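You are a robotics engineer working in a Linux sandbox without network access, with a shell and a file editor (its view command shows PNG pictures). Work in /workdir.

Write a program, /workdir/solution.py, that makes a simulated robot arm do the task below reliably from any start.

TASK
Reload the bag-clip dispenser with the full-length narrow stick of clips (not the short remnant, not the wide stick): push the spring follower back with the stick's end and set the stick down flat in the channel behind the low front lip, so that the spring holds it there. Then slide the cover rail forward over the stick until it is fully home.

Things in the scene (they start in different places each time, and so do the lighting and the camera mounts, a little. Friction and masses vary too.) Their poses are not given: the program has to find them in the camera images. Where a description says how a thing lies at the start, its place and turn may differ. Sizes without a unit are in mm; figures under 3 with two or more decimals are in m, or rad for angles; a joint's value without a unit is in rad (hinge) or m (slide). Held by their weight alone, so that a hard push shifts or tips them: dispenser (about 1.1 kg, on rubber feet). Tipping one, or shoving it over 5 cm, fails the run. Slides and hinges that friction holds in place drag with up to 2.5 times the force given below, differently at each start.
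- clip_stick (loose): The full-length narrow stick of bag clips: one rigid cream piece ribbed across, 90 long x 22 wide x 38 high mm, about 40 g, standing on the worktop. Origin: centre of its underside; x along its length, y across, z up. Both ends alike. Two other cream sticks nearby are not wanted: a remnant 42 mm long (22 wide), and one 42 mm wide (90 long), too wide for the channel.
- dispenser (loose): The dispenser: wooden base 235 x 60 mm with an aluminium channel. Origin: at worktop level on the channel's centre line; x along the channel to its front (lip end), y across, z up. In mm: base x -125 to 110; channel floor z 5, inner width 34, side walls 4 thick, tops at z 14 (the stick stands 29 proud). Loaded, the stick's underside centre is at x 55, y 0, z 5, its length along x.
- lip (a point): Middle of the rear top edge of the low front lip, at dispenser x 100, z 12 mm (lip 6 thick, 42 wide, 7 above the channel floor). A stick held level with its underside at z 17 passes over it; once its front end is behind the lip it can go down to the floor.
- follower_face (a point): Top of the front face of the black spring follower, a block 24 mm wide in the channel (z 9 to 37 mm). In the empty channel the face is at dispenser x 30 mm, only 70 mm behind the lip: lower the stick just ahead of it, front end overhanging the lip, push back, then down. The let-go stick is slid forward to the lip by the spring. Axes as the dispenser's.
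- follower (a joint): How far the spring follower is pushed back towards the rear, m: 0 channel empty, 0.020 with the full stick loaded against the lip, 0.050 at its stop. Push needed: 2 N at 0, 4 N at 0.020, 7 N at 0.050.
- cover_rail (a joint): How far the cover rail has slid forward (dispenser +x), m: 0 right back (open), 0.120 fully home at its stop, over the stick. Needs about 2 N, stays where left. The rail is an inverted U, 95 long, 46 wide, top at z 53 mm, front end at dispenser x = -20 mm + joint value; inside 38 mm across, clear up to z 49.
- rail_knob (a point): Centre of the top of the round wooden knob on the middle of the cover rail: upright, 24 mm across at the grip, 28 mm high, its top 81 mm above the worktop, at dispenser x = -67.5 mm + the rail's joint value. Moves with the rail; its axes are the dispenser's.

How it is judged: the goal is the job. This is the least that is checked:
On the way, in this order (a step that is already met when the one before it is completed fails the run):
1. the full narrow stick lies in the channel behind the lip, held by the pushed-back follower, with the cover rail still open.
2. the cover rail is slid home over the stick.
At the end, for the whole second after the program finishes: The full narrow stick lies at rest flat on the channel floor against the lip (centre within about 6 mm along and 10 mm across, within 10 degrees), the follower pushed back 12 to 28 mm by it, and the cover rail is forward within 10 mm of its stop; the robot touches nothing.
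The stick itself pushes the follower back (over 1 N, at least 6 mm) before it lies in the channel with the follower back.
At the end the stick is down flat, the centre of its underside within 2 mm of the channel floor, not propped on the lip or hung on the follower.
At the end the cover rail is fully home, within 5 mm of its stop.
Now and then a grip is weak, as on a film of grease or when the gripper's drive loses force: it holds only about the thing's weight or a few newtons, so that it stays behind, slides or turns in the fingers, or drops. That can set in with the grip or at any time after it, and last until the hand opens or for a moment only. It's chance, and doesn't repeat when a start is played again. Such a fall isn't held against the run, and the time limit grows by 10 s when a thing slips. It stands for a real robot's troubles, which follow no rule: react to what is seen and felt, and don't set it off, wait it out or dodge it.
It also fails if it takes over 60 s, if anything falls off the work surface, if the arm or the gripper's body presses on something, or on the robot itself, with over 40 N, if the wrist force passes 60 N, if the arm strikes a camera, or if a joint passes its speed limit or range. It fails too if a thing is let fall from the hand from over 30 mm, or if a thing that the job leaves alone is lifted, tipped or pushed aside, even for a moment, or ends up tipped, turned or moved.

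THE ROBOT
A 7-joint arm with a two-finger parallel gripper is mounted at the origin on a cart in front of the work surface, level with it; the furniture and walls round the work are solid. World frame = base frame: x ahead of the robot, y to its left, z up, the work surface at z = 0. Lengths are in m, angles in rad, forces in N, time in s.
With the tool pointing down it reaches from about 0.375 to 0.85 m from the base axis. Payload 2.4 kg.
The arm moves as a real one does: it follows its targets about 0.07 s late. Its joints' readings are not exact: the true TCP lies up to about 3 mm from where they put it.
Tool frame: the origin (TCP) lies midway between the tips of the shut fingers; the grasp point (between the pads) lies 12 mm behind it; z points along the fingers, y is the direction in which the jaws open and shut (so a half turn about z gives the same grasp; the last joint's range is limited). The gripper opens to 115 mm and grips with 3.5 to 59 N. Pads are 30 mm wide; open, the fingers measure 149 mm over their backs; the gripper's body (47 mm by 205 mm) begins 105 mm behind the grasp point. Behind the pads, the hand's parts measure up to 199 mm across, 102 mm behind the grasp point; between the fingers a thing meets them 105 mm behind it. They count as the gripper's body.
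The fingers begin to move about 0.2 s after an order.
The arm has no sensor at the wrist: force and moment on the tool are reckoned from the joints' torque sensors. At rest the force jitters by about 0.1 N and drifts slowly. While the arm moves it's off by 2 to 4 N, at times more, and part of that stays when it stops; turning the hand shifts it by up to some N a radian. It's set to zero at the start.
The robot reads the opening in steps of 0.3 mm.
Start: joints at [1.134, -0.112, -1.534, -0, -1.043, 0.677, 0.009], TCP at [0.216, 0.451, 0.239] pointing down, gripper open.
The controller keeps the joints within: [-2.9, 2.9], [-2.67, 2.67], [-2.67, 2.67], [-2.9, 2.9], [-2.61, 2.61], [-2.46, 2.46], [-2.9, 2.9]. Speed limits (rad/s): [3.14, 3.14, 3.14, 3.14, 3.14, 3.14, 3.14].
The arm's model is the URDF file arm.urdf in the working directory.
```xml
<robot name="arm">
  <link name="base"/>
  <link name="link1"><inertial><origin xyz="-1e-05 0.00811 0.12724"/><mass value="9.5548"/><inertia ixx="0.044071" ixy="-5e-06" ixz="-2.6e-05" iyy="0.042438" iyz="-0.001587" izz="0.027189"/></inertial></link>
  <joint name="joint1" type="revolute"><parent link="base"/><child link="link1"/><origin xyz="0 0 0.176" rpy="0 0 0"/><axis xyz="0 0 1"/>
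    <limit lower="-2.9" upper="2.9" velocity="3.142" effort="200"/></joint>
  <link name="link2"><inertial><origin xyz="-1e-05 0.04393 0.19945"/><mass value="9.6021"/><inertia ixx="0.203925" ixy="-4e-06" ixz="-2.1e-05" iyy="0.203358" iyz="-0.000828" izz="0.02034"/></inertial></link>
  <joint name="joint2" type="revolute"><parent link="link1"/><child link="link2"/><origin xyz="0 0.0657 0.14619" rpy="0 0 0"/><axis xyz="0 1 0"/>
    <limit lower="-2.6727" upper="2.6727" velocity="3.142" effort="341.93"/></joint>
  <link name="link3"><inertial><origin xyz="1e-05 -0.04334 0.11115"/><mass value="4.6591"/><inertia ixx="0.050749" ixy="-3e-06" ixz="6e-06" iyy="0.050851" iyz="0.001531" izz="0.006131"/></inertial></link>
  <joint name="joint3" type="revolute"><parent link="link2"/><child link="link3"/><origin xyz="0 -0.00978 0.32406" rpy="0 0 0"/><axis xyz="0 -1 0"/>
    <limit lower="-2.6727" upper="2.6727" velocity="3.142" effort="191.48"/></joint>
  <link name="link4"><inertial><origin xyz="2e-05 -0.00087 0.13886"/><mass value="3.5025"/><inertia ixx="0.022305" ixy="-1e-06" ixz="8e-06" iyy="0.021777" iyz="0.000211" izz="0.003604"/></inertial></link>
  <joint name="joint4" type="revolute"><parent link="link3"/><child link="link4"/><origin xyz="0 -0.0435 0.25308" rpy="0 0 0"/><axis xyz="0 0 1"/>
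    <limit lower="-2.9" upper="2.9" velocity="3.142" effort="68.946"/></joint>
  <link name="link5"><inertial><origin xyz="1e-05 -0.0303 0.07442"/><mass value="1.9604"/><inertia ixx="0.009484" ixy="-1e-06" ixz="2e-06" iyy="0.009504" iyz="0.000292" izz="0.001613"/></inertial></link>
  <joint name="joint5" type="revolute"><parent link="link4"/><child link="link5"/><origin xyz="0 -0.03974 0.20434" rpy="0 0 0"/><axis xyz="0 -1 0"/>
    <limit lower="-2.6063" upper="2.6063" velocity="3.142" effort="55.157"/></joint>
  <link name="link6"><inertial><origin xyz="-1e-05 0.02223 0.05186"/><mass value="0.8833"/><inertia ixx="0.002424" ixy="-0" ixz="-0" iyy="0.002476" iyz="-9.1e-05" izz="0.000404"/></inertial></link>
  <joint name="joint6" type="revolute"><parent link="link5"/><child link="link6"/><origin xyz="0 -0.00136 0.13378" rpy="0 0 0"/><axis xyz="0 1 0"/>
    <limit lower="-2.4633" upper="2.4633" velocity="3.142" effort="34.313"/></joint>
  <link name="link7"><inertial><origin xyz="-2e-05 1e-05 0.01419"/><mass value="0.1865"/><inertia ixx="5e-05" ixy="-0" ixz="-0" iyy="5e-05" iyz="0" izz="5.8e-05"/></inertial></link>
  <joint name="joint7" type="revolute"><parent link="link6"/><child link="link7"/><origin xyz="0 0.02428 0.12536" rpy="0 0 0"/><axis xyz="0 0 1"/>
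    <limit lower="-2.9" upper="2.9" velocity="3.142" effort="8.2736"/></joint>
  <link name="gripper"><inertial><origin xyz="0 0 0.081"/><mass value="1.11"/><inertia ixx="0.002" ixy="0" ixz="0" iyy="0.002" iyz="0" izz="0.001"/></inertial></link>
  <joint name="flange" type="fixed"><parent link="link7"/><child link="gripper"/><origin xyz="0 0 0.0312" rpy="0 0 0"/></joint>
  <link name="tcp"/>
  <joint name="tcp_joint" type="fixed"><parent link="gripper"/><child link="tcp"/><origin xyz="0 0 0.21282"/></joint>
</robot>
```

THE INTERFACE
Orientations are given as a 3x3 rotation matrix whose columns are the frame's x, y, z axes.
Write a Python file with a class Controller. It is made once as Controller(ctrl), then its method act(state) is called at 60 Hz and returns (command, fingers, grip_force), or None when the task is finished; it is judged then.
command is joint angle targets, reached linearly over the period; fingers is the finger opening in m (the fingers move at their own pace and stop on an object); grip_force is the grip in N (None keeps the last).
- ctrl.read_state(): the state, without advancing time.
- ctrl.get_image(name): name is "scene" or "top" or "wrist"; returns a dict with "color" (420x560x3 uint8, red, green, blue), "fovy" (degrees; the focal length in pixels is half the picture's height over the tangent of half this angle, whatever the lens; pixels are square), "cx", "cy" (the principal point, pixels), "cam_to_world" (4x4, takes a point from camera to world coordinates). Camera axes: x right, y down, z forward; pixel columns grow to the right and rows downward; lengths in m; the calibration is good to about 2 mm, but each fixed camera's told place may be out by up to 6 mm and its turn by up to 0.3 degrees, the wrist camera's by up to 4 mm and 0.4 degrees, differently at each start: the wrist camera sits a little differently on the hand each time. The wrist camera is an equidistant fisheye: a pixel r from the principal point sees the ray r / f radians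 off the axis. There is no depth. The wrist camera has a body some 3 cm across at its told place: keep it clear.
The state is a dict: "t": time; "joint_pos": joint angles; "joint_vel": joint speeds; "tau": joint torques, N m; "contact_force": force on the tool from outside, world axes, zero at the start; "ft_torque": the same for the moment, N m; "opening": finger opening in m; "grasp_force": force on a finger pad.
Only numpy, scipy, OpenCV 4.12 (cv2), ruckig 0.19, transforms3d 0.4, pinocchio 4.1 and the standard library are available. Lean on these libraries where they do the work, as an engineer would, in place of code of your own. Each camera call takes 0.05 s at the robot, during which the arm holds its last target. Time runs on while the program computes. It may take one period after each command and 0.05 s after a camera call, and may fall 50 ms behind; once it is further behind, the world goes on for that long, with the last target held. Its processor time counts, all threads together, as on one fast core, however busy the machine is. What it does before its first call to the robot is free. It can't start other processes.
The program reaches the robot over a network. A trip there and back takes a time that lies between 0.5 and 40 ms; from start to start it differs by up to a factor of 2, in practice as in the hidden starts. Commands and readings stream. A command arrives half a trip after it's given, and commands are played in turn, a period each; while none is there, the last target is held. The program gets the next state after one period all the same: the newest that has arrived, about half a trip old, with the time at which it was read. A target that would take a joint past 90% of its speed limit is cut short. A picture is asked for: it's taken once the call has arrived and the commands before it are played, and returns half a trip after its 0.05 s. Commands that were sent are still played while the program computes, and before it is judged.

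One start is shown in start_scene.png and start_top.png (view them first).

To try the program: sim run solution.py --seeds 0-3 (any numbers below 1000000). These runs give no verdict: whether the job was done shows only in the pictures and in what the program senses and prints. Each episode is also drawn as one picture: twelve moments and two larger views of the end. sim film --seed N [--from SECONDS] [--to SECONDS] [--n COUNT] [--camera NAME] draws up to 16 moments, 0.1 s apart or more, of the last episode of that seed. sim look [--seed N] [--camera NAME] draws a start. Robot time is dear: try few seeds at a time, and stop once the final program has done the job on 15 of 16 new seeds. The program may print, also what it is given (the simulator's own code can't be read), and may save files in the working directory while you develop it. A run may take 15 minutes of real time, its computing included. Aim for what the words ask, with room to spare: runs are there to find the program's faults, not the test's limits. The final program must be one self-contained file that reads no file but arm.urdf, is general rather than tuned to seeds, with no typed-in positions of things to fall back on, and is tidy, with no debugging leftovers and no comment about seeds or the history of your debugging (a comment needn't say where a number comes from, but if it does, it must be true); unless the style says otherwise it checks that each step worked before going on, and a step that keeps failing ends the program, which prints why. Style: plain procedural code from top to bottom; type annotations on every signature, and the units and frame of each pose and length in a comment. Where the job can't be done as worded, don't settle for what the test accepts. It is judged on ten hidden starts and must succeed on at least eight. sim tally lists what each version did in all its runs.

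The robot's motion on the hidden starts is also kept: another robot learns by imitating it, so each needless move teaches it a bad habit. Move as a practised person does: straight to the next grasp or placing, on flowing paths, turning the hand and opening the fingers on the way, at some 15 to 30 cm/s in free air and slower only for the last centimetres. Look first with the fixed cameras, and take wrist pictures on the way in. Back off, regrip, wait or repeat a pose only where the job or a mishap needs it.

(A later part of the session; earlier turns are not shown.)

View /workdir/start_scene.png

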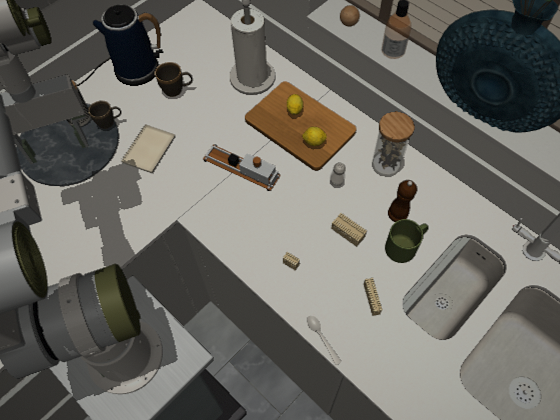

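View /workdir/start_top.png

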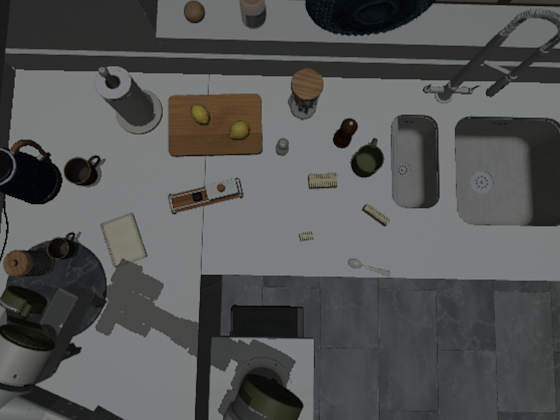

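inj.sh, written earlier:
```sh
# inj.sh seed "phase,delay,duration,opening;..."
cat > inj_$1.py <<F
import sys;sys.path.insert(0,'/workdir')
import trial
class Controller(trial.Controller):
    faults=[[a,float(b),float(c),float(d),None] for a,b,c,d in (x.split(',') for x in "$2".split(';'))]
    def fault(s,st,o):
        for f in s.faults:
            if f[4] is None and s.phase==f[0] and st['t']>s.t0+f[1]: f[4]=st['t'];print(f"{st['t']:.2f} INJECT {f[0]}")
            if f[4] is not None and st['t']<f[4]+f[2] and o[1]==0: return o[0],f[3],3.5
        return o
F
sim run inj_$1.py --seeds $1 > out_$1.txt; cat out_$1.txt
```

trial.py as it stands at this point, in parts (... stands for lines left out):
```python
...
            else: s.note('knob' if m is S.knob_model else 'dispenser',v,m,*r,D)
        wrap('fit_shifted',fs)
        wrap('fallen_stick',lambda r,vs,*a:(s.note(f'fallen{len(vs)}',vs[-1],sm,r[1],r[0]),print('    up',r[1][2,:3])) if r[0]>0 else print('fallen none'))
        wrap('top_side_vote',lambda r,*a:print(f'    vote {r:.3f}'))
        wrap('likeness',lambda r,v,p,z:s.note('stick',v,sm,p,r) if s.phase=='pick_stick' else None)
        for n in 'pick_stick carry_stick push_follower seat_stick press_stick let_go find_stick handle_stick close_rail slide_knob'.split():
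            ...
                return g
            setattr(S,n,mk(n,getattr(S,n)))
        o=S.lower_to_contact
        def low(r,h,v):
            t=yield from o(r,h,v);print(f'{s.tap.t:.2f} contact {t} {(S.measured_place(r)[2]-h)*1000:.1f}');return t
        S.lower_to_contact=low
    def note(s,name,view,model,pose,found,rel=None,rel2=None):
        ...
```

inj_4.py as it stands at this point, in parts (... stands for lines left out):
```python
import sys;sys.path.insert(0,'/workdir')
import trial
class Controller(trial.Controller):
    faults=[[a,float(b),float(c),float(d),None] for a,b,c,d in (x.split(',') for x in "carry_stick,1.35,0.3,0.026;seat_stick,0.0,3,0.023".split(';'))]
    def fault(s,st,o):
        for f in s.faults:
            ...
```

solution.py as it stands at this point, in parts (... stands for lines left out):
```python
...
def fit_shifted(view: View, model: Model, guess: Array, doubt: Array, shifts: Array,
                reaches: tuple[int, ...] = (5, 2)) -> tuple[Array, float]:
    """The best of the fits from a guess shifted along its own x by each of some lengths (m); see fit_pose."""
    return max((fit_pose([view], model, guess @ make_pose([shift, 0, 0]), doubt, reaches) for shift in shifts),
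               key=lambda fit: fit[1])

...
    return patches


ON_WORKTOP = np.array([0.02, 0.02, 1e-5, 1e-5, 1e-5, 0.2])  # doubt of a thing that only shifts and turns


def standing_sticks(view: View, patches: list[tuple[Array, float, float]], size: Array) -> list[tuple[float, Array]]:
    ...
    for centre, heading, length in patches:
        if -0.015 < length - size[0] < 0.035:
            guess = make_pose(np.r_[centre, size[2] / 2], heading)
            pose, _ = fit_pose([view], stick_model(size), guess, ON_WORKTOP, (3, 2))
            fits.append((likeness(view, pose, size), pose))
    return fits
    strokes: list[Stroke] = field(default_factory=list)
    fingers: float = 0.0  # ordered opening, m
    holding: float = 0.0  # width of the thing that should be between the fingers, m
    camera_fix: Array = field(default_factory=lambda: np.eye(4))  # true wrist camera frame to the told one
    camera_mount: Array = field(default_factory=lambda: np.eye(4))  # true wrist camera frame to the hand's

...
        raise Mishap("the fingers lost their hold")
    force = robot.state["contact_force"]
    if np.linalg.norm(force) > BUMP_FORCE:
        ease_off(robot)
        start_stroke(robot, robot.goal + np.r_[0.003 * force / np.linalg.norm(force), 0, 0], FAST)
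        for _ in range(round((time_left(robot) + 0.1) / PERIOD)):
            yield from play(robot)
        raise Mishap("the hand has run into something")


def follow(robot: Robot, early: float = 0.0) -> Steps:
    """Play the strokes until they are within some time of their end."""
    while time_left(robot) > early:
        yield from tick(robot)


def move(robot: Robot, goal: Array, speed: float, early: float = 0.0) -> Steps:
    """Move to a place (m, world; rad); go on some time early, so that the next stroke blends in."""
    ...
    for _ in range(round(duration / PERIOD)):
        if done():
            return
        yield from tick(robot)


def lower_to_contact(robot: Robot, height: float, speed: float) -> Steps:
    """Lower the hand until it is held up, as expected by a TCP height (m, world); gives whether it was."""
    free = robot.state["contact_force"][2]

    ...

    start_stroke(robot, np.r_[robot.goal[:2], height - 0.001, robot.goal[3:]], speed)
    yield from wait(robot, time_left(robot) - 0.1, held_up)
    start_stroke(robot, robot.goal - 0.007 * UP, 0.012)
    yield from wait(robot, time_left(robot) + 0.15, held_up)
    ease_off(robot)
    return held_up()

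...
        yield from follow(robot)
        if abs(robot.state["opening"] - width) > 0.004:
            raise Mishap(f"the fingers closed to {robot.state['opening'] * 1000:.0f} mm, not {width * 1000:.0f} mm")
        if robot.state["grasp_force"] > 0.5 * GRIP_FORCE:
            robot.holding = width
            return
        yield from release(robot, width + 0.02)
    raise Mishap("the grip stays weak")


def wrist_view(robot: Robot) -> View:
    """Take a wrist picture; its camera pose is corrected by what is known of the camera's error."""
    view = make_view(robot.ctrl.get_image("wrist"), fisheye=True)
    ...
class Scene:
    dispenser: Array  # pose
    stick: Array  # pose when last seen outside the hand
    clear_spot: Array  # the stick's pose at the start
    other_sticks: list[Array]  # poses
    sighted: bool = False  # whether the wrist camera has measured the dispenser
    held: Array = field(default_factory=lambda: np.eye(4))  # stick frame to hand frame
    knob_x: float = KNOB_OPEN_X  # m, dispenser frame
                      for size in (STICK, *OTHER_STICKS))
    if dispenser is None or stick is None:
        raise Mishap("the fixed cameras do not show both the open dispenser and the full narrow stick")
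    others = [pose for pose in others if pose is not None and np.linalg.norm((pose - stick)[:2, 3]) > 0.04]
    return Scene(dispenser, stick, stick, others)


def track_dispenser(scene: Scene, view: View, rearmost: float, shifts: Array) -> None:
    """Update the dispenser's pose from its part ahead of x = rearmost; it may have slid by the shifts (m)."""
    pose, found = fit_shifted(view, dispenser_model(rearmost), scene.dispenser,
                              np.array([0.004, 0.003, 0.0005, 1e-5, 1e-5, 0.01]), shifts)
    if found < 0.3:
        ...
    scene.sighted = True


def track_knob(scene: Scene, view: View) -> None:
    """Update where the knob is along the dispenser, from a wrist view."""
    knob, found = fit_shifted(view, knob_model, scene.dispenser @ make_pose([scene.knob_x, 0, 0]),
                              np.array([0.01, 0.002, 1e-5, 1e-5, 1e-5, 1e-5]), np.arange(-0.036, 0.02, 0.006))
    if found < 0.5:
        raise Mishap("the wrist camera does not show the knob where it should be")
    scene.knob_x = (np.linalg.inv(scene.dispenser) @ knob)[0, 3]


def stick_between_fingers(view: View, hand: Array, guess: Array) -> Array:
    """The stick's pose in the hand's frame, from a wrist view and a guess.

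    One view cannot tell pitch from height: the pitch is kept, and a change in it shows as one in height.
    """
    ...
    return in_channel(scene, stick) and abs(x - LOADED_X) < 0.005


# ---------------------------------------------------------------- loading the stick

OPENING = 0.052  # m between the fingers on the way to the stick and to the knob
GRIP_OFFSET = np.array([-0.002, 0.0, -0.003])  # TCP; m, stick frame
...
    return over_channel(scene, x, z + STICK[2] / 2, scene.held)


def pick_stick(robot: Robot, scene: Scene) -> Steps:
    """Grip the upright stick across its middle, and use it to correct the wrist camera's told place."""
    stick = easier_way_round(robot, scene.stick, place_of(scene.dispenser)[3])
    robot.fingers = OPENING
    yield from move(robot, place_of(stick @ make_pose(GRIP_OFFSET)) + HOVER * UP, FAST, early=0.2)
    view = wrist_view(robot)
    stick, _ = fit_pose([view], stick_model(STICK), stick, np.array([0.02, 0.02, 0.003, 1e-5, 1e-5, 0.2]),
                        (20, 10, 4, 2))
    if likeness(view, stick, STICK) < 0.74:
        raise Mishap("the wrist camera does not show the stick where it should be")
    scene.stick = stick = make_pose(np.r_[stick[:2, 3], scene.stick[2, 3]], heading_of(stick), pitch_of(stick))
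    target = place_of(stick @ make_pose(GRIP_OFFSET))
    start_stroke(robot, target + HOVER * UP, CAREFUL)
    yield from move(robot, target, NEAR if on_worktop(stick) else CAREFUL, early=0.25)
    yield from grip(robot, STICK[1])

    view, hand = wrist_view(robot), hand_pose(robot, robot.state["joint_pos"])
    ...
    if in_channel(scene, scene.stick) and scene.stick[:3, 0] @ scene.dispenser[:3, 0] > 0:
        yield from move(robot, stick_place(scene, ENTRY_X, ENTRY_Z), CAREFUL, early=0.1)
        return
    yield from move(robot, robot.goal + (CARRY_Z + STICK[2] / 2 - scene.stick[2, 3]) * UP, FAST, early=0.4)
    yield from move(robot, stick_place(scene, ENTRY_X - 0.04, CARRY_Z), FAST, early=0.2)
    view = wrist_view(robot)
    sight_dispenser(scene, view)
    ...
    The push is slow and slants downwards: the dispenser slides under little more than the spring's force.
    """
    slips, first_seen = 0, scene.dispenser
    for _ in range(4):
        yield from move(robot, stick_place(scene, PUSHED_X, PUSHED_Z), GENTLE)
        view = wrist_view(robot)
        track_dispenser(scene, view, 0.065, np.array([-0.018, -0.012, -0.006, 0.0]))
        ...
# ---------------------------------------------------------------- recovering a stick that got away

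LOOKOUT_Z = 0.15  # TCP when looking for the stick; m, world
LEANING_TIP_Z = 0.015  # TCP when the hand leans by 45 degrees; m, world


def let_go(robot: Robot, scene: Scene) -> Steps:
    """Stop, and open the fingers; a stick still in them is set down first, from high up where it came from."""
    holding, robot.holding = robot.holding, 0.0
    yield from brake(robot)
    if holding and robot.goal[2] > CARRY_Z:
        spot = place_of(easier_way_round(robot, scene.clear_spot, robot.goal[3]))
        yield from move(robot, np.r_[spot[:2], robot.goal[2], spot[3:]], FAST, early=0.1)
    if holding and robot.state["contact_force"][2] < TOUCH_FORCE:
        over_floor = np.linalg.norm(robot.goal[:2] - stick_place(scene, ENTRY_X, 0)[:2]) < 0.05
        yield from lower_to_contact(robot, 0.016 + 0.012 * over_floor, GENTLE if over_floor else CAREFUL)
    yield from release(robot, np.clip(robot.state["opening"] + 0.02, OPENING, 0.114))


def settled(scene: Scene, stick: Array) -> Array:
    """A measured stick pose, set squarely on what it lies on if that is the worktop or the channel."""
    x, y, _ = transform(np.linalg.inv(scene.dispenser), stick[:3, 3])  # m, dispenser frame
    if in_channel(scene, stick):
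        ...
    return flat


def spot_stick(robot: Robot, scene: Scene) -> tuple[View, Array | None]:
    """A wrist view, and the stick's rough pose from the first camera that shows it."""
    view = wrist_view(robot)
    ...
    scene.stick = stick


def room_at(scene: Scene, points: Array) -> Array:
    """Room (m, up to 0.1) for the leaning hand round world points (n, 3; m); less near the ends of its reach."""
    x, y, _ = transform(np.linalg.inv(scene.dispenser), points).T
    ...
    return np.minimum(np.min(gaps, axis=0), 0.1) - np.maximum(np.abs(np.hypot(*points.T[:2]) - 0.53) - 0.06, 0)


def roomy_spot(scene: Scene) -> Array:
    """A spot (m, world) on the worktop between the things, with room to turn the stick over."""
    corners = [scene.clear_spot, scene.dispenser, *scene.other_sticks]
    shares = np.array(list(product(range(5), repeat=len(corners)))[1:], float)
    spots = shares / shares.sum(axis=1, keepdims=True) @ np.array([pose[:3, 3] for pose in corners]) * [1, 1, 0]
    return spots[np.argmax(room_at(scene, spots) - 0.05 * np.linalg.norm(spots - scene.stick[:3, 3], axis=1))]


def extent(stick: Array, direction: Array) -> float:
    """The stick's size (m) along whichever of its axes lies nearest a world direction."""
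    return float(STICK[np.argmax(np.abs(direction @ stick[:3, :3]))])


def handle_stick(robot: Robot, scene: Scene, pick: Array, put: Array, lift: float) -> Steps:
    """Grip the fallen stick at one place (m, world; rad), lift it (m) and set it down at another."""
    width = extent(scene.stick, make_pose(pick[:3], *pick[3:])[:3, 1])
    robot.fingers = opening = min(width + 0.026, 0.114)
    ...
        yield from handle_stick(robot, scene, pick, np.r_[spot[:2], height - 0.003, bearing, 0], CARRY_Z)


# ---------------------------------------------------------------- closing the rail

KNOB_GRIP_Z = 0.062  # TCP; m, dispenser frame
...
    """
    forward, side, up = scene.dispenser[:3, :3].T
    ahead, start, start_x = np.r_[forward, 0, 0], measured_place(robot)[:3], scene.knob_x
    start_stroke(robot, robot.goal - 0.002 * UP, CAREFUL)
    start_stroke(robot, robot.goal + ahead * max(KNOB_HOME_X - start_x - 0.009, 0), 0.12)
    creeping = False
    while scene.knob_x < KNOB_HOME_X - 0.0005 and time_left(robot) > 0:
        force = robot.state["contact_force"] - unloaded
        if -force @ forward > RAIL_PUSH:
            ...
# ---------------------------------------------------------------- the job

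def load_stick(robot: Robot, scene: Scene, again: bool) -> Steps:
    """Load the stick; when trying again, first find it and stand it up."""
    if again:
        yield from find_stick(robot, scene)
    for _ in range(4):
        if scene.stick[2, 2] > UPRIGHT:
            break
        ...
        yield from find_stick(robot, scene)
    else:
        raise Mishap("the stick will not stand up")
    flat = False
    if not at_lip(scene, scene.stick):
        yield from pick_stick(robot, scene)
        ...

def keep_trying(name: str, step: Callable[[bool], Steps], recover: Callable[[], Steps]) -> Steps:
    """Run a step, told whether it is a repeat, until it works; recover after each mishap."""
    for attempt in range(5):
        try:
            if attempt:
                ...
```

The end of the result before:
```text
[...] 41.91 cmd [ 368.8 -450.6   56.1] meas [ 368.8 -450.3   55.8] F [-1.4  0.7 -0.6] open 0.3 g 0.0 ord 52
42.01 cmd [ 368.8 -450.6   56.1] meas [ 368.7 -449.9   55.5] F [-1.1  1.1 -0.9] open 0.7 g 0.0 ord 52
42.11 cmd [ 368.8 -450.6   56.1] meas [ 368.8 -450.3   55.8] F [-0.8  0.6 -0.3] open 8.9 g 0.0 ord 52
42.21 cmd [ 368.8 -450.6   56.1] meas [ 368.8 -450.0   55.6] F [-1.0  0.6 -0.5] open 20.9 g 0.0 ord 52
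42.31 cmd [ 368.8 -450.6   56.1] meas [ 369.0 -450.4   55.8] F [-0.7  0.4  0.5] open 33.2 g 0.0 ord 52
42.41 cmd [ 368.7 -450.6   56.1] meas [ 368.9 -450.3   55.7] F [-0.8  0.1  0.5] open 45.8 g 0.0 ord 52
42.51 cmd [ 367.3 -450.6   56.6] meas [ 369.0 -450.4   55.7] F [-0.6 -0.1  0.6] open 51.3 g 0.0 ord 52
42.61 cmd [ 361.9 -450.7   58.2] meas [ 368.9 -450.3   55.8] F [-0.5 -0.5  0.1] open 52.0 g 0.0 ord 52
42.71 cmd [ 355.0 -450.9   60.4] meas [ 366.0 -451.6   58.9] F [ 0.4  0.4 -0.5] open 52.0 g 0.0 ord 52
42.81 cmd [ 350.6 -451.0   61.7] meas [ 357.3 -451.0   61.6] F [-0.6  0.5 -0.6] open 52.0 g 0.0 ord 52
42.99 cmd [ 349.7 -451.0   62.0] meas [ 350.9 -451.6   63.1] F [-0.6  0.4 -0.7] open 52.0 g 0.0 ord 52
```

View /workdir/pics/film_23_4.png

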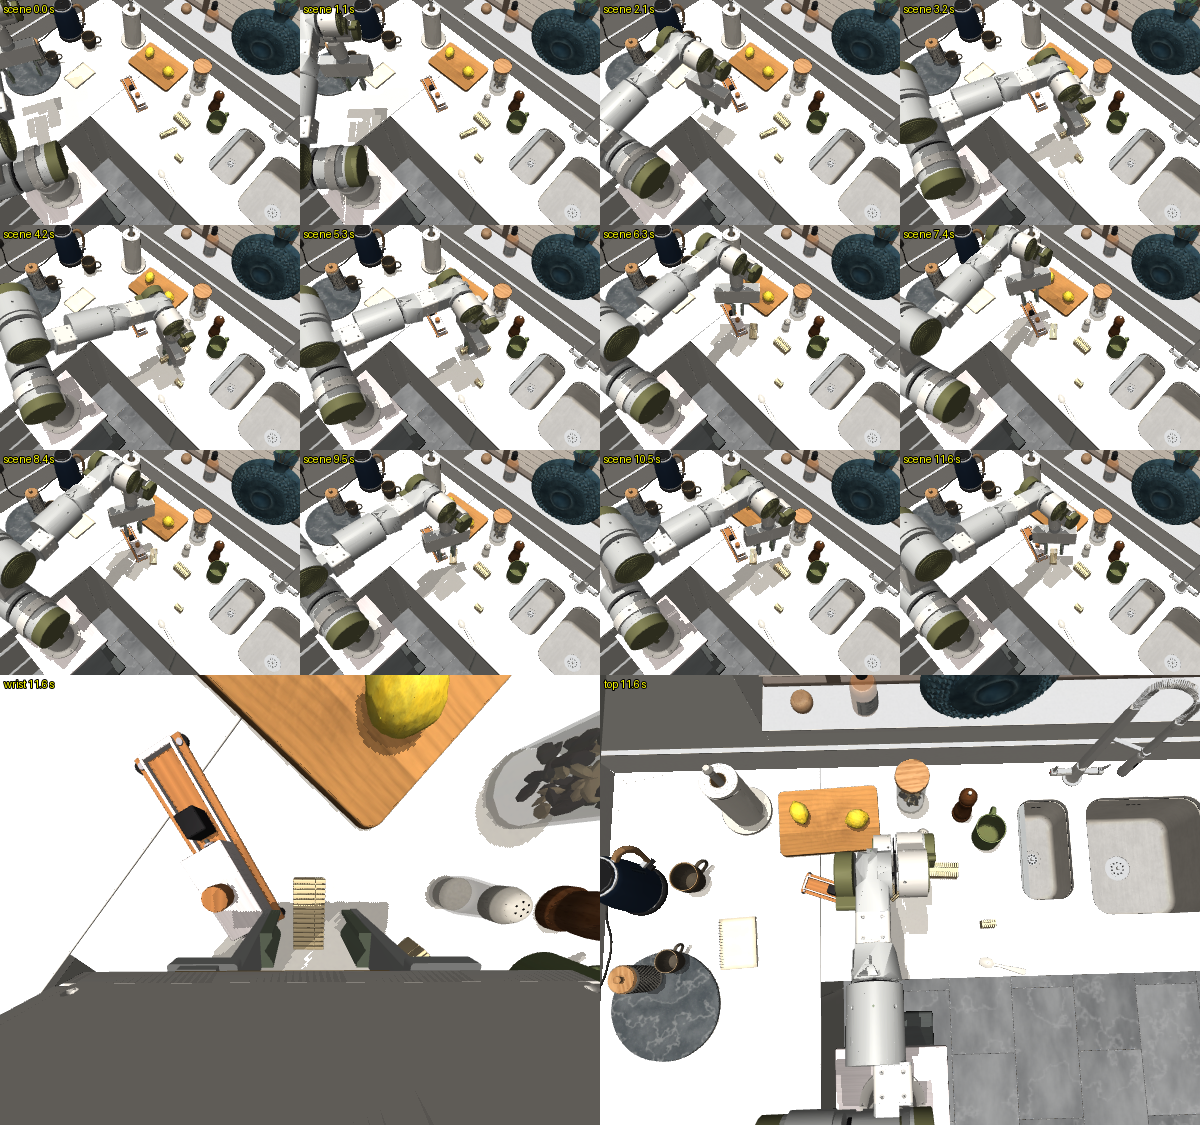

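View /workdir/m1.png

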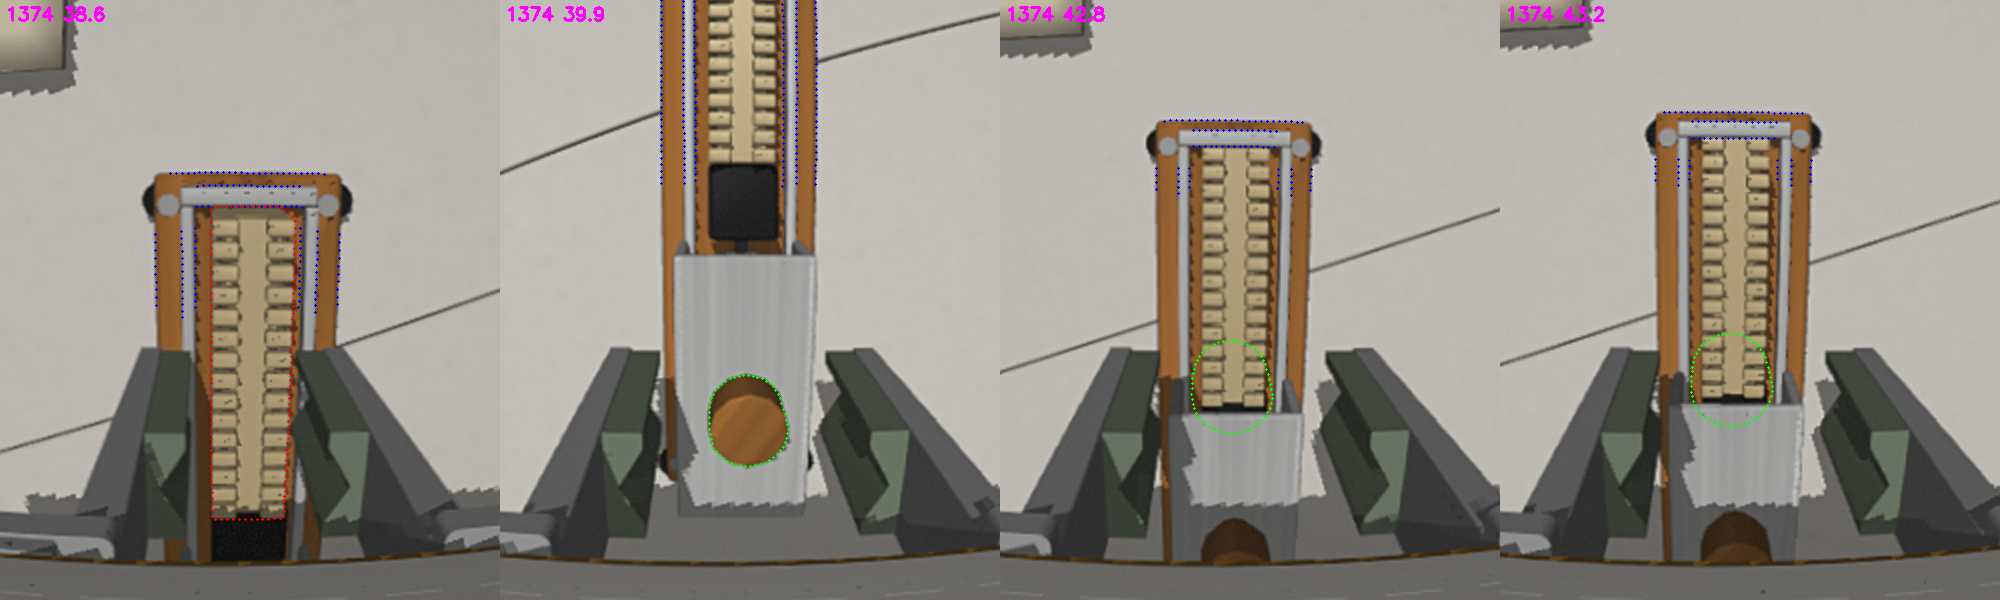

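```bash
cd /workdir; python - <<'E'
def rep(a,b):
    global s
    assert s.count(a)==1,a
    s=s.replace(a,b)
def cut(a,b,new):
    global s
    i=s.index(a);j=s.index(b,i);s=s[:i]+new+s[j:]
s=open('p1.py').read()
cut("    return max((fit_pose([view], model, guess @","\n\n\n",'''    best = (guess, 0.0)
    for shift in sorted(shifts, key=abs):
        if best[1] < 0.9:
            fit = fit_pose([view], model, guess @ make_pose([shift, 0, 0]), doubt, reaches)
            best = max(best, fit, key=lambda option: option[1])
    return best''')
rep("ON_WORKTOP = np.array([0.02, 0.02, 1e-5, 1e-5, 1e-5, 0.2])  # doubt of a thing that only shifts and turns\n",'''def level_doubt(pose: Array) -> Array:
    """Doubt (see fit_pose) of a thing that lies on one of its faces and can only shift and turn there."""
    vertical = np.round(np.abs(pose[2, :3]))
    return np.r_[0.02 * (1 - vertical), 0.2 * vertical] + 1e-7
''')
rep("guess, ON_WORKTOP, (3, 2))","guess, level_doubt(guess), (3, 2))")
open('p1.py','w').write(s)

s=open('p2.py').read()
rep("    camera_fix:","    gripped_at: Array = field(default_factory=lambda: np.zeros(5))  # place of the last grip\n    camera_fix:")
rep("            robot.holding = width\n","            robot.holding, robot.gripped_at = width, robot.goal.copy()\n")
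rep('''        if robot.state["grasp_force"] > 0.5 * GRIP_FORCE:
''','''        if not feels_weak(robot):
''')
rep("def grip(",'''def descend(robot: Robot, goal: Array, speed: float) -> Steps:
    """Go down to a gripping place (m, world; rad) until nearly there; meeting something on the way is a mishap."""
    free = robot.state["contact_force"][2]
    start_stroke(robot, goal, speed)
    while time_left(robot) > 0.2:
        yield from tick(robot)
        if robot.state["contact_force"][2] > free + 1.5 * TOUCH_FORCE:
            ease_off(robot)
            start_stroke(robot, robot.goal + 0.01 * UP, FAST)
            for _ in range(round(time_left(robot) / PERIOD)):
                yield from play(robot)
            raise Mishap("the fingers came down on something")


def feels_weak(robot: Robot) -> bool:
    """Whether the pads press with much less than the ordered force."""
    return robot.state["grasp_force"] < 0.4 * GRIP_FORCE


def grip(''')
rep("def wrist_view(",'''def lift(robot: Robot, height: float, early: float) -> Steps:
    """Raise the gripped thing by a height (m), going on some time early; a grip that gives way is a mishap."""
    start_stroke(robot, robot.goal + height * UP, FAST)
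    yield from wait(robot, time_left(robot) - early, lambda: feels_weak(robot))
    if feels_weak(robot):
        raise Mishap("the grip has gone weak")


def wrist_view(''')
cut("def tick(","def follow",'''def recoil(robot: Robot, reason: str) -> Steps:
    """Back away from what the hand has run into, and report it as a mishap."""
    force = robot.state["contact_force"]
    ease_off(robot)
    start_stroke(robot, robot.goal + np.r_[0.005 * force / np.linalg.norm(force), 0, 0], FAST)
    for _ in range(round((time_left(robot) + 0.1) / PERIOD)):
        yield from play(robot)
    raise Mishap(reason)


def tick(robot: Robot) -> Steps:
    """Play the strokes for one period; a thing lost from the fingers or a hard push is a mishap."""
    yield from play(robot)
    if robot.state["opening"] < robot.holding - 0.005:
        robot.holding = 0.0
        raise Mishap("the fingers lost their hold")
    if np.linalg.norm(robot.state["contact_force"]) > BUMP_FORCE:
        yield from recoil(robot, "the hand has run into something")


''')
cut("            ease_off(robot)\n            start_stroke(robot, robot.goal + 0.01","\n\ndef feels_weak",'            yield from recoil(robot, "the fingers came down on something")\n')
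open('p2.py','w').write(s)

s=open('p3.py').read()
rep("    clear_spot: Array  # the stick's pose at the start\n    other_sticks: list[Array]  # poses\n","    clear_spot: Array  # the stick's pose at the start\n    other_sticks: list[tuple[Array, Array]]  # pose and size (m)\n")
cut("    others = [pose for pose in others","\n\ndef track_dispenser",'''    return Scene(dispenser, stick, stick, [(pose, size) for pose, size in zip(others, OTHER_STICKS)
                                           if pose is not None and np.linalg.norm((pose - stick)[:2, 3]) > 0.04])
''')
cut("def track_knob","def stick_between",'''def track_knob(scene: Scene, view: View) -> None:
    """Update where the knob is along the dispenser, from a wrist view."""
    knob, found = fit_shifted(view, knob_model, scene.dispenser @ make_pose([scene.knob_x, 0, 0]),
                              np.array([0.01, 0.002, 1e-5, 1e-5, 1e-5, 1e-5]),
                              np.arange(KNOB_OPEN_X - 0.01, KNOB_HOME_X + 0.004, 0.005) - scene.knob_x)
    if found < 0.5:
        scene.knob_x = KNOB_OPEN_X  # from there the camera sees its whole travel
        raise Mishap("the wrist camera does not show the knob")
    scene.knob_x = (np.linalg.inv(scene.dispenser) @ knob)[0, 3]


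''')
rep("# ---------------------------------------------------------------- loading the stick\n",'''def clearance(scene: Scene, place: Array, opening: float) -> float:
    """Gap (m) between the dispenser or the other sticks and the hand at a place, with an opening (m)."""
    fingers = [(x, side * (opening / 2 + share * thickness), z)
               for x, side, share, (z, thickness) in product(np.linspace(-0.015, 0.015, 4), (-1, 1), (0, 0.5, 1),
                                                             ((0, 0.017), (0.02, 0.019), (0.04, 0.023), (0.07, 0.032)))]
    body = list(product((-0.024, 0.024), np.linspace(-0.1, 0.1, 11), (0.114,)))
    camera = list(product((0.057, 0.087), (0.0, 0.028), (0.178, 0.208)))
    hand = transform(make_pose(place[:3], *place[3:]), np.array(fingers + body + camera))  # m, world
    # Pose, and low and high corner (m, own frame): base, channel, rail with follower, knob, other sticks.
    boxes = [(scene.dispenser, [-0.125, -0.030, 0], [0.110, 0.030, FLOOR_Z]),
             (scene.dispenser, [-0.125, -0.021, 0], [0.106, 0.021, 0.014]),
             (scene.dispenser, [-0.125, -0.023, 0], [FOLLOWER_X, 0.023, RAIL_TOP_Z]),
             (scene.dispenser, [KNOB_OPEN_X - 0.02, -0.012, 0], [KNOB_OPEN_X + 0.02, 0.012, KNOB_TOP_Z])]
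    boxes += [(pose, -size / 2, size / 2) for pose, size in scene.other_sticks]
    gaps = []
    for pose, low, high in boxes:
        points = transform(np.linalg.inv(pose), hand)
        beyond = np.maximum(low - points, points - high)
        gaps.append(np.linalg.norm(np.maximum(beyond, 0), axis=1) + np.minimum(beyond.max(axis=1), 0))
    return float(np.min(gaps))


# ---------------------------------------------------------------- loading the stick
''')
rep('''    stick, _ = fit_pose([view], stick_model(STICK), stick, np.array([0.02, 0.02, 0.003, 1e-5, 1e-5, 0.2]),
                        (20, 10, 4, 2))
    if likeness(view, stick, STICK) < 0.74:
        raise Mishap("the wrist camera does not show the stick where it should be")
''','''    stick, _ = fit_pose([view], stick_model(STICK), stick, np.array([0.02, 0.02, 0.003, 1e-5, 1e-5, 0.2]),
                        (20, 10, 4, 2))
    if likeness(view, stick, STICK) < 0.76:
        raise Mishap("the wrist camera does not show the stick where it should be")
    if scene.stick is scene.clear_spot:  # the fixed cameras are out by about as much for the other things
        shift = make_pose((stick - scene.stick)[:3, 3] * [1, 1, 0])
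        scene.dispenser = shift @ scene.dispenser
        scene.other_sticks = [(shift @ pose, size) for pose, size in scene.other_sticks]
''')
rep("    yield from move(robot, target, NEAR if on_worktop(stick) else CAREFUL, early=0.25)\n","    yield from descend(robot, target, approach_speed(scene, target, OPENING))\n")
rep("def pick_stick(",'''def approach_speed(scene: Scene, place: Array, opening: float) -> float:
    """Speed (m/s) for going down to a gripping place with an opening (m): slower where it is tight."""
    return NEAR if clearance(scene, place, opening) > 0.015 or in_channel(scene, scene.stick) else CAREFUL


def pick_stick(''')
rep("    yield from move(robot, robot.goal + (CARRY_Z + STICK[2] / 2 - scene.stick[2, 3]) * UP, FAST, early=0.4)\n","    yield from lift(robot, CARRY_Z + STICK[2] / 2 - scene.stick[2, 3], early=0.4)\n")
cut("def let_go(","def settled",'''def let_go(robot: Robot, scene: Scene) -> Steps:
    """Stop, and open the fingers; a stick still in them is first set down in the channel or where it came from."""
    holding, robot.holding = robot.holding, 0.0
    yield from brake(robot)
    if holding:
        on_lip = stick_place(scene, (ENTRY_X + PUSHED_X) / 2, LIP_TOP_Z)
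        if scene.sighted and np.linalg.norm((robot.goal - on_lip)[:3]) < 0.04:
            yield from lower_to_contact(robot, on_lip[2], GENTLE)
        else:
            yield from move(robot, np.r_[robot.gripped_at[:2], robot.goal[2], robot.gripped_at[3:]], FAST, early=0.1)
            yield from lower_to_contact(robot, robot.gripped_at[2], CAREFUL, beyond=0.002)
    yield from release(robot, np.clip(robot.state["opening"] + 0.02, OPENING, 0.114))


''')
cut("def spot_stick","def room_at",'''def spot_stick(robot: Robot, scene: Scene) -> tuple[View, float, Array]:
    """A wrist view; and the stick's likeness and rough pose from the first camera that shows it."""
    view, avoid = wrist_view(robot), [pose for pose, _ in scene.other_sticks]
    score, stick = fallen_stick([view], avoid)
    for name in ("scene", "top"):
        if score < SPOTTED:
            score, stick = fallen_stick([make_view(robot.ctrl.get_image(name), fisheye=False)], avoid)
    return view, score, stick


def find_stick(robot: Robot, scene: Scene) -> Steps:
    """Find the stick; unless it lies as expected, measure its pose in two wrist views taken side by side."""
    heading = robot.goal[3]
    forward, side, _ = make_pose(np.zeros(3), heading)[:3, :3].T
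    below = on_worktop(scene.stick) and np.linalg.norm(robot.goal[:2] - scene.stick[:2, 3]) < 0.04
    if below:
        yield from move(robot, np.r_[robot.goal[:2], 0.016 + HOVER, heading, 0], FAST)
    else:
        yield from move(robot, np.r_[robot.goal[:2], LOOKOUT_Z, heading, 0], FAST, early=0.45)
        yield from move(robot, robot.goal - np.r_[0.045 * forward, 0, 0], FAST)
    first, score, stick = spot_stick(robot, scene)
    if below:
        same, _ = fit_pose([first], stick_model(STICK), scene.stick, level_doubt(scene.stick), (14, 8, 4, 2))
        if likeness(first, same, STICK) > max(0.8, score - 0.03) and np.abs(same - scene.stick)[:2, 3].max() < 0.012:
            scene.stick = same
            return
    if score < SPOTTED:
        yield from move(robot, np.r_[hand_pose(robot, robot.posture)[:3, 3], heading, 0], FAST)
        first, score, stick = spot_stick(robot, scene)
    if score < SPOTTED:
        raise Mishap("no camera shows the stick")
    aside = np.r_[side * np.copysign(0.05, (stick[:3, 3] - robot.goal[:3]) @ side), 0, 0]
    viewpoint = np.r_[(stick[:3, 3] - 0.045 * forward)[:2], max(0.125, stick[2, 3] + 0.08), heading, 0]
    if likeness(first, stick, STICK) < 0.85:
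        yield from move(robot, viewpoint - aside, FAST)
        first = wrist_view(robot)
    yield from move(robot, viewpoint + aside, FAST)
    views = [first, wrist_view(robot)]
    score, stick = fallen_stick(views, [pose for pose, _ in scene.other_sticks])
    if score < 0.7:
        raise Mishap("the wrist camera cannot make out how the stick lies")
    stick = settled(scene, stick)
    if sum(top_side_vote(view, stick) for view in views) < 0:
        stick = stick @ make_pose(np.zeros(3), roll=np.pi)
    scene.stick = stick


''')
rep("LEANING_TIP_Z = ","SPOTTED = 0.75  # least likeness that counts as the stick\nLEANING_TIP_Z = ")
cut("def room_at","def extent",'''def roomy_spot(scene: Scene) -> Array:
    """A spot (m, world) on the worktop between the things, with room and reach to turn the stick over."""
    sticks = np.array([pose[:3, 3] for pose, _ in scene.other_sticks]).reshape(-1, 3)
    corners = np.vstack([scene.clear_spot[:3, 3], scene.dispenser[:3, 3], sticks])
    shares = np.array(list(product(range(5), repeat=len(corners)))[1:], float)
    spots = shares / shares.sum(axis=1, keepdims=True) @ corners * [1, 1, 0]
    x, y, _ = transform(np.linalg.inv(scene.dispenser), spots).T
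    gaps = [np.hypot(np.maximum(np.abs(x) - 0.12, 0), y) - 0.03]
    gaps += [np.linalg.norm((spots - centre)[:, :2], axis=1) - 0.04 for centre in sticks]
    out_of_reach = np.maximum(np.abs(np.linalg.norm(spots, axis=1) - 0.53) - 0.06, 0)
    distance = np.linalg.norm(spots - scene.stick[:3, 3], axis=1)
    return spots[np.argmax(np.minimum(np.min(gaps, axis=0), 0.1) - out_of_reach - 0.05 * distance)]


''')
cut("def handle_stick","# ---------------------------------------------------------------- closing",'''def handle_stick(robot: Robot, scene: Scene, pick: Array, put: Array, margin: float, height: float) -> Steps:
    """Grip the stick at one place (m, world; rad), lift it by a height (m) and set it down at another.

    margin: how much wider (m) than the stick the fingers are on the way to it.
    """
    hand = make_pose(pick[:3], *pick[3:])
    width = extent(scene.stick, hand[:3, 1])
    robot.fingers = width + margin
    yield from move(robot, pick + (HOVER + 0.01) * UP, FAST, early=0.15)
    yield from descend(robot, pick, approach_speed(scene, pick, width + margin))
    yield from grip(robot, width)
    yield from lift(robot, height, early=0.25)
    yield from move(robot, put + height * UP, FAST, early=0.25)
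    yield from move(robot, put + 0.012 * UP, NEAR, early=0.1)
    yield from lower_to_contact(robot, put[2], GENTLE, beyond=0.003)
    yield from release(robot, width + 0.024)
    scene.stick = settled(scene, make_pose(put[:3], *put[3:]) @ np.linalg.inv(hand) @ scene.stick)
    yield from move(robot, robot.goal + 0.06 * UP, FAST, early=0.3)


def shift_stick(robot: Robot, scene: Scene) -> Steps:
    """Move the stick to a roomy spot, pointing away from the robot, by the grip with most room for the fingers."""
    stick, spot = scene.stick, roomy_spot(scene)
    bearing, height = np.arctan2(spot[1], spot[0]), extent(stick, np.array([0, 0, 1])) / 2  # rad, m
    lying = abs(stick[2, 0]) < UPRIGHT
    axis = stick[:3, 0 if lying else 1]
    heading = np.arctan2(axis[1], axis[0])
    # Turn of the hand from that axis (rad) and shift along it (m).
    grips = [(0, 0), (np.pi / 2, 0)] + [(0, shift) for shift in (-0.015, 0.015, -0.03, 0.03) if lying]
    options = []
    for (turn, shift), margin in product(grips, (0.024, 0.014)):
        hand = easier_way_round(robot, make_pose(stick[:3, 3] + shift * axis - [0, 0, 0.002], heading + turn), bearing)
        room = clearance(scene, place_of(hand), extent(stick, hand[:3, 1]) + margin)
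        options.append((min(room, 0.012) + 0.2 * margin - 0.05 * abs(shift) - 0.001 * turn, turn, hand, margin))
    _, turn, hand, margin = max(options, key=lambda option: option[0])
    pick = place_of(hand)
    put_heading = bearing + np.copysign(turn, pick[3] - bearing)
    offset = (pick[:3] - stick[:3, 3]) @ hand[:3, 0]  # m of the TCP ahead of the stick's centre
    put = np.r_[transform(make_pose(spot, put_heading), [offset, 0, height - 0.002]), put_heading, 0]
    yield from handle_stick(robot, scene, pick, put, margin, CARRY_Z - 0.01)


def right_stick(robot: Robot, scene: Scene) -> Steps:
    """Give a fallen stick a quarter turn: the hand grips it leaning one way and sets it down leaning the other.

    Where there is no room or reach for that, the stick is moved instead.
    """
    axes, centre = scene.stick[:3, :3], scene.stick[:3, 3]  # world frame
    rising = axes[:, 2] if abs(axes[2, 2]) < UPRIGHT else axes[:, 1]  # the side that will come to be on top
    rising = rising * [1, 1, 0] / np.linalg.norm(rising[:2])
    height, next_height = extent(scene.stick, np.array([0, 0, 1])) / 2, extent(scene.stick, rising) / 2  # m
    radius = np.linalg.norm(centre[:2])
    outwards = rising[:2] @ centre[:2] / radius
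    lean = np.copysign(np.pi / 4, outwards)
    tips = np.r_[centre[:2] + rising[:2] * (LEANING_TIP_Z - next_height), LEANING_TIP_Z]
    pick = place_of(make_pose(tips, np.arctan2(rising[1] * lean, rising[0] * lean), lean))
    put = np.r_[centre[:2] + rising[:2] * (height - LEANING_TIP_Z), LEANING_TIP_Z, pick[3], -lean]
    opening = extent(scene.stick, np.cross(rising, [0, 0, 1])) + 0.024
    room = min(clearance(scene, place, opening) for place in (pick, put))
    reachable = abs(radius - 0.54) < (0.11 if abs(outwards) < 0.6 else 0.05)
    nowhere_better = np.linalg.norm((centre - roomy_spot(scene))[:2]) < 0.03 and abs(outwards) < 0.6 and room > 0
    if on_worktop(scene.stick) and (reachable and room > 0.012 or nowhere_better):
        yield from handle_stick(robot, scene, pick, put, 0.024, 0.035)
    else:
        yield from shift_stick(robot, scene)


''')
cut("    for _ in range(4):\n        if scene.stick[2, 2] > UPRIGHT","    flat = False",'''    for _ in range(5):
        if scene.stick[2, 2] < UPRIGHT:
            yield from right_stick(robot, scene)
        elif not in_channel(scene, scene.stick) and clearance(scene, place_of(scene.stick), OPENING) < 0.004:
            yield from shift_stick(robot, scene)
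        else:
            break
        yield from find_stick(robot, scene)
    else:
        raise Mishap("the stick cannot be stood up with room to grip it")
''')
rep("when trying again, first find it and stand it up","when trying again, first find it, and stand it up where there is room to grip it")
rep("    start_stroke(robot, robot.goal - 0.002 * UP, CAREFUL)\n","    start_stroke(robot, robot.goal - 0.001 * UP, CAREFUL)\n")
rep('''    creeping = False
    while scene.knob_x < KNOB_HOME_X - 0.0005 and time_left(robot) > 0:''','''    creeping, x = False, start_x  # the hand's; m, dispenser frame
    while x < KNOB_HOME_X - 0.0005 and time_left(robot) > 0:''')
rep('''        yield from tick(robot)
        scene.knob_x = start_x + (measured_place(robot)[:3] - start) @ forward
''','''        robot.goal[2] = max(robot.goal[2], RAIL_TOP_Z + 0.004)
        yield from tick(robot)
        x = start_x + (measured_place(robot)[:3] - start) @ forward
        scene.knob_x = max(start_x, x - 0.03)  # where to look if the fingers slip off it
    scene.knob_x = x
''')
rep("    for attempt in range(5):","    for attempt in range(7):")
open('p3.py','w').write(s)
s=open('p2.py').read()
rep("height: float, speed: float) -> Steps:\n    \"\"\"Lower the hand until it is held up, as expected by a TCP height (m, world); gives whether it was.\"\"\"","height: float, speed: float, beyond: float = 0.007) -> Steps:\n    \"\"\"Lower the hand until it is held up, at most some way (m) beyond a TCP height (m, world); gives whether it was.\"\"\"")
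rep("robot.goal - 0.007 * UP, 0.012","robot.goal - beyond * UP, 0.012")
open('p2.py','w').write(s)
s=open('trial.py').read()
rep("def low(r,h,v):\n            t=yield from o(r,h,v)","def low(r,h,v,**k):\n            t=yield from o(r,h,v,**k)")
rep("        wrap('top_side_vote'","        wrap('approach_speed',lambda r,sc,p,o:print(f'    clearance {S.clearance(sc,p,o)*1000:.0f} place {p} open {o:.3f}'))\n        wrap('top_side_vote'")
open('trial.py','w').write(s)
E
cat p1.py p2.py p3.py > solution.py
bash inj.sh 4 "carry_stick,1.35,0.3,0.026;seat_stick,0.0,3,0.023"; bash inj.sh 5 "carry_stick,1.7,0.3,0.026;slide_knob,0.4,0.3,0.028"
```

```text
seed 4: ran (56.02 s, 0.37 s of it while the program computed)
  peaks (forces smoothed over 0.04 s; joint_speed as a share of its limit): {'wrist_N': 26.92, 'joint_speed': 0.6}
  printed:
    survey [0.5949 0.1461] 70 [ 0.549  -0.1631] 2
    3.11 stick [ 557.5 -163.9   14.8] h -21.1 p 0.0 f 0.94
        clearance 53 place [ 0.5557 -0.1631  0.016  -0.3678  0.    ] open 0.052
    4.47 held [-0.3  0.6 -3.8] h 0.3 p -0.0 f 0.91
    5.83 INJECT carry_stick
    5.86 WEAK carry_stick
    loading the stick, try 1: the fingers lost their hold
    fallen none
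    7.92 fallen1 [649.3  12.3  17.9] h 74.5 p 0.5 f 0.91
        up [-0.009   0.0001  1.    ]
    10.22 fallen2 [656.4  11.2  22.6] h 74.9 p -0.2 f 0.88
        up [0.0026 0.0086 1.    ]
        vote -0.543
        vote -0.987
        clearance 26 place [ 0.6564  0.0112  0.017   1.3066 -0.    ] open 0.046
    15.61 contact True -0.4
    17.01 fallen1 [548.3 -90.8  17.6] h 170.6 p -0.1 f 0.96
        up [ 0.0024 -0.0007  1.    ]
        clearance 17 place [ 0.548  -0.0948  0.015  -1.7347  0.7854] open 0.114
    23.32 contact True 1.3
    25.53 fallen1 [549.3 -89.8   9.3] h 170.5 p 0.1 f 0.95
        up [-0.0024  1.     -0.0029]
        clearance 57 place [ 0.5492 -0.0903  0.009  -0.1659  0.    ] open 0.062
    30.32 contact True -0.1
    31.79 fallen1 [548.8 -90.2   8.4] h 170.8 p -0.3 f 0.97
        up [ 0.0051  1.     -0.0011]
        clearance 15 place [ 0.5501 -0.0862  0.015  -1.7329  0.7854] open 0.114
    38.06 contact True 1.1
    40.27 fallen1 [549.8 -89.3  15.8] h 170.4 p 0.2 f 0.91
        up [-0.0033  0.0005  1.    ]
    41.55 stick [549.1 -89.7  17.4] h -9.5 p 0.0 f 0.96
        clearance 65 place [ 0.5471 -0.0893  0.016  -0.1664  0.    ] open 0.052
    42.91 held [ 0.5 -0.   1.3] h 0.2 p -0.0 f 0.97
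    44.89 dispenser [-0.6 -1.9 -0. ] h 0.0 p 0.0 f 0.89
    44.89 held [0.2 0.1 0.1] h 0.3 p -0.0 f 0.92
    47.08 dispenser [ 0.3  0.1 -0. ] h 0.0 p 0.0 f 0.95
    47.08 held [ 0.1 -0.   0.2] h 0.3 p -0.0 f 0.97 | in disp [50.6 -0.2 36.3] zw 36.2
    47.17 INJECT seat_stick
    47.21 WEAK seat_stick
    48.49 contact True -4.6
    48.83 dispenser [ 0.1 -0.1 -0. ] h -0.0 p 0.0 f 0.92
    48.83 held [ 4.  -5.2  6.4] h -0.0 p 0.0 f 0.90 | in disp [54.3 -0.5 25.8] zw 25.7
    51.43 contact True 2.5
    52.70 dispenser [1.7 2.6 0. ] h 0.2 p -0.0 f 0.26
    closing the rail, try 1: the wrist camera does not show the dispenser where it should be
    52.98 dispenser [1.6 2.3 0. ] h 0.4 p -0.0 f 0.26
    closing the rail, try 2: the wrist camera does not show the dispenser where it should be
    53.26 dispenser [1.9 0.2 0. ] h 0.1 p -0.0 f 0.19
    closing the rail, try 3: the wrist camera does not show the dispenser where it should be
    53.53 dispenser [ 1.9  1.7 -0. ] h 0.5 p 0.0 f 0.21
    closing the rail, try 4: the wrist camera does not show the dispenser where it should be
    53.81 dispenser [ 1.8  2.5 -0. ] h 0.1 p -0.0 f 0.26
    closing the rail, try 5: the wrist camera does not show the dispenser where it should be
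    54.08 dispenser [1.7 2.6 0. ] h 0.2 p -0.0 f 0.28
    closing the rail, try 6: the wrist camera does not show the dispenser where it should be
    54.36 dispenser [1.7 2.4 0. ] h 0.3 p -0.0 f 0.29
    closing the rail, try 7: the wrist camera does not show the dispenser where it should be
    Stopped: closing the rail keeps failing.
    data/run_2576.pkl
seed 4 drawn, picture: /workdir/pics/film_24_4.png
1 run
seed 5: ran (33.67 s, 0.36 s of it while the program computed)
  peaks (forces smoothed over 0.04 s; joint_speed as a share of its limit): {'wrist_N': 48.41, 'joint_speed': 0.64}
  printed:
    survey [0.5531 0.1957] 80 [ 0.6382 -0.1363] 2
    3.25 stick [ 642.9 -138.    15.6] h -6.7 p 0.0 f 0.93
        clearance 129 place [ 0.6409 -0.1378  0.016  -0.1174  0.    ] open 0.052
    4.62 held [-0.9 -0.6 -7.6] h -0.0 p -0.0 f 0.99
    6.33 INJECT carry_stick
    6.37 WEAK carry_stick
    6.95 dispenser [ 0.6 -1.8  0.1] h 0.1 p -0.0 f 0.98
    6.95 held [-2.6  0.7 -3. ] h 1.3 p 0.0 f 0.35
    loading the stick, try 1: the stick is not between the fingers as it should be
    11.43 contact False -3.0
    12.67 fallen1 [745.6 -53.3  30.4] h -116.8 p 87.1 f 0.71
        up [-0.9987  0.0503  0.005 ]
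    12.67 fallen1 [736.7 169.1  68. ] h 165.4 p -0.4 f 0.61
        up [0.0071 1.     0.0019]
    12.67 fallen1 [675.5 229.4   9.5] h 65.0 p 0.1 f 0.86
        up [-0.0009  1.      0.0038]
    15.80 fallen2 [680.2 231.3  16.8] h 64.5 p 3.7 f 0.87
        up [-0.0652  0.996   0.0615]
        vote 0.125
        vote 0.105
        clearance 37 place [ 0.6802  0.2313  0.009   1.1272 -0.    ] open 0.062
    loading the stick, try 2: the fingers came down on something
    19.49 fallen1 [677.3 233.2  13.4] h 64.3 p -0.4 f 0.96
        up [0.0072 0.9999 0.0077]
        clearance 34 place [ 0.6771  0.2328  0.009   1.1225 -0.    ] open 0.062
    loading the stick, try 3: the fingers came down on something
    22.25 fallen1 [677.4 233.1  13.6] h 64.3 p -0.3 f 0.95
        up [0.0048 1.     0.0068]
        clearance 34 place [ 0.6772  0.2327  0.009   1.1216 -0.    ] open 0.062
    loading the stick, try 4: the fingers came down on something
    24.98 fallen1 [677.3 233.1  13.5] h 64.3 p -0.6 f 0.95
        up [0.0102 0.9999 0.007 ]
        clearance 34 place [ 0.6772  0.2327  0.009   1.1219 -0.    ] open 0.062
    loading the stick, try 5: the fingers came down on something
    27.71 fallen1 [677.4 233.2  13.5] h 64.3 p -0.5 f 0.96
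        up [0.008  1.     0.0058]
        clearance 34 place [ 0.6772  0.2328  0.009   1.1226 -0.    ] open 0.062
    loading the stick, try 6: the fingers came down on something
    30.43 fallen1 [677.3 233.1  13.3] h 64.3 p -0.4 f 0.96
        up [0.007  1.     0.0061]
        clearance 34 place [ 0.6772  0.2328  0.009   1.1219 -0.    ] open 0.062
    loading the stick, try 7: the fingers came down on something
    Stopped: loading the stick keeps failing.
    data/run_3457.pkl
seed 5 drawn, picture: /workdir/pics/film_25_5.png
1 run
```

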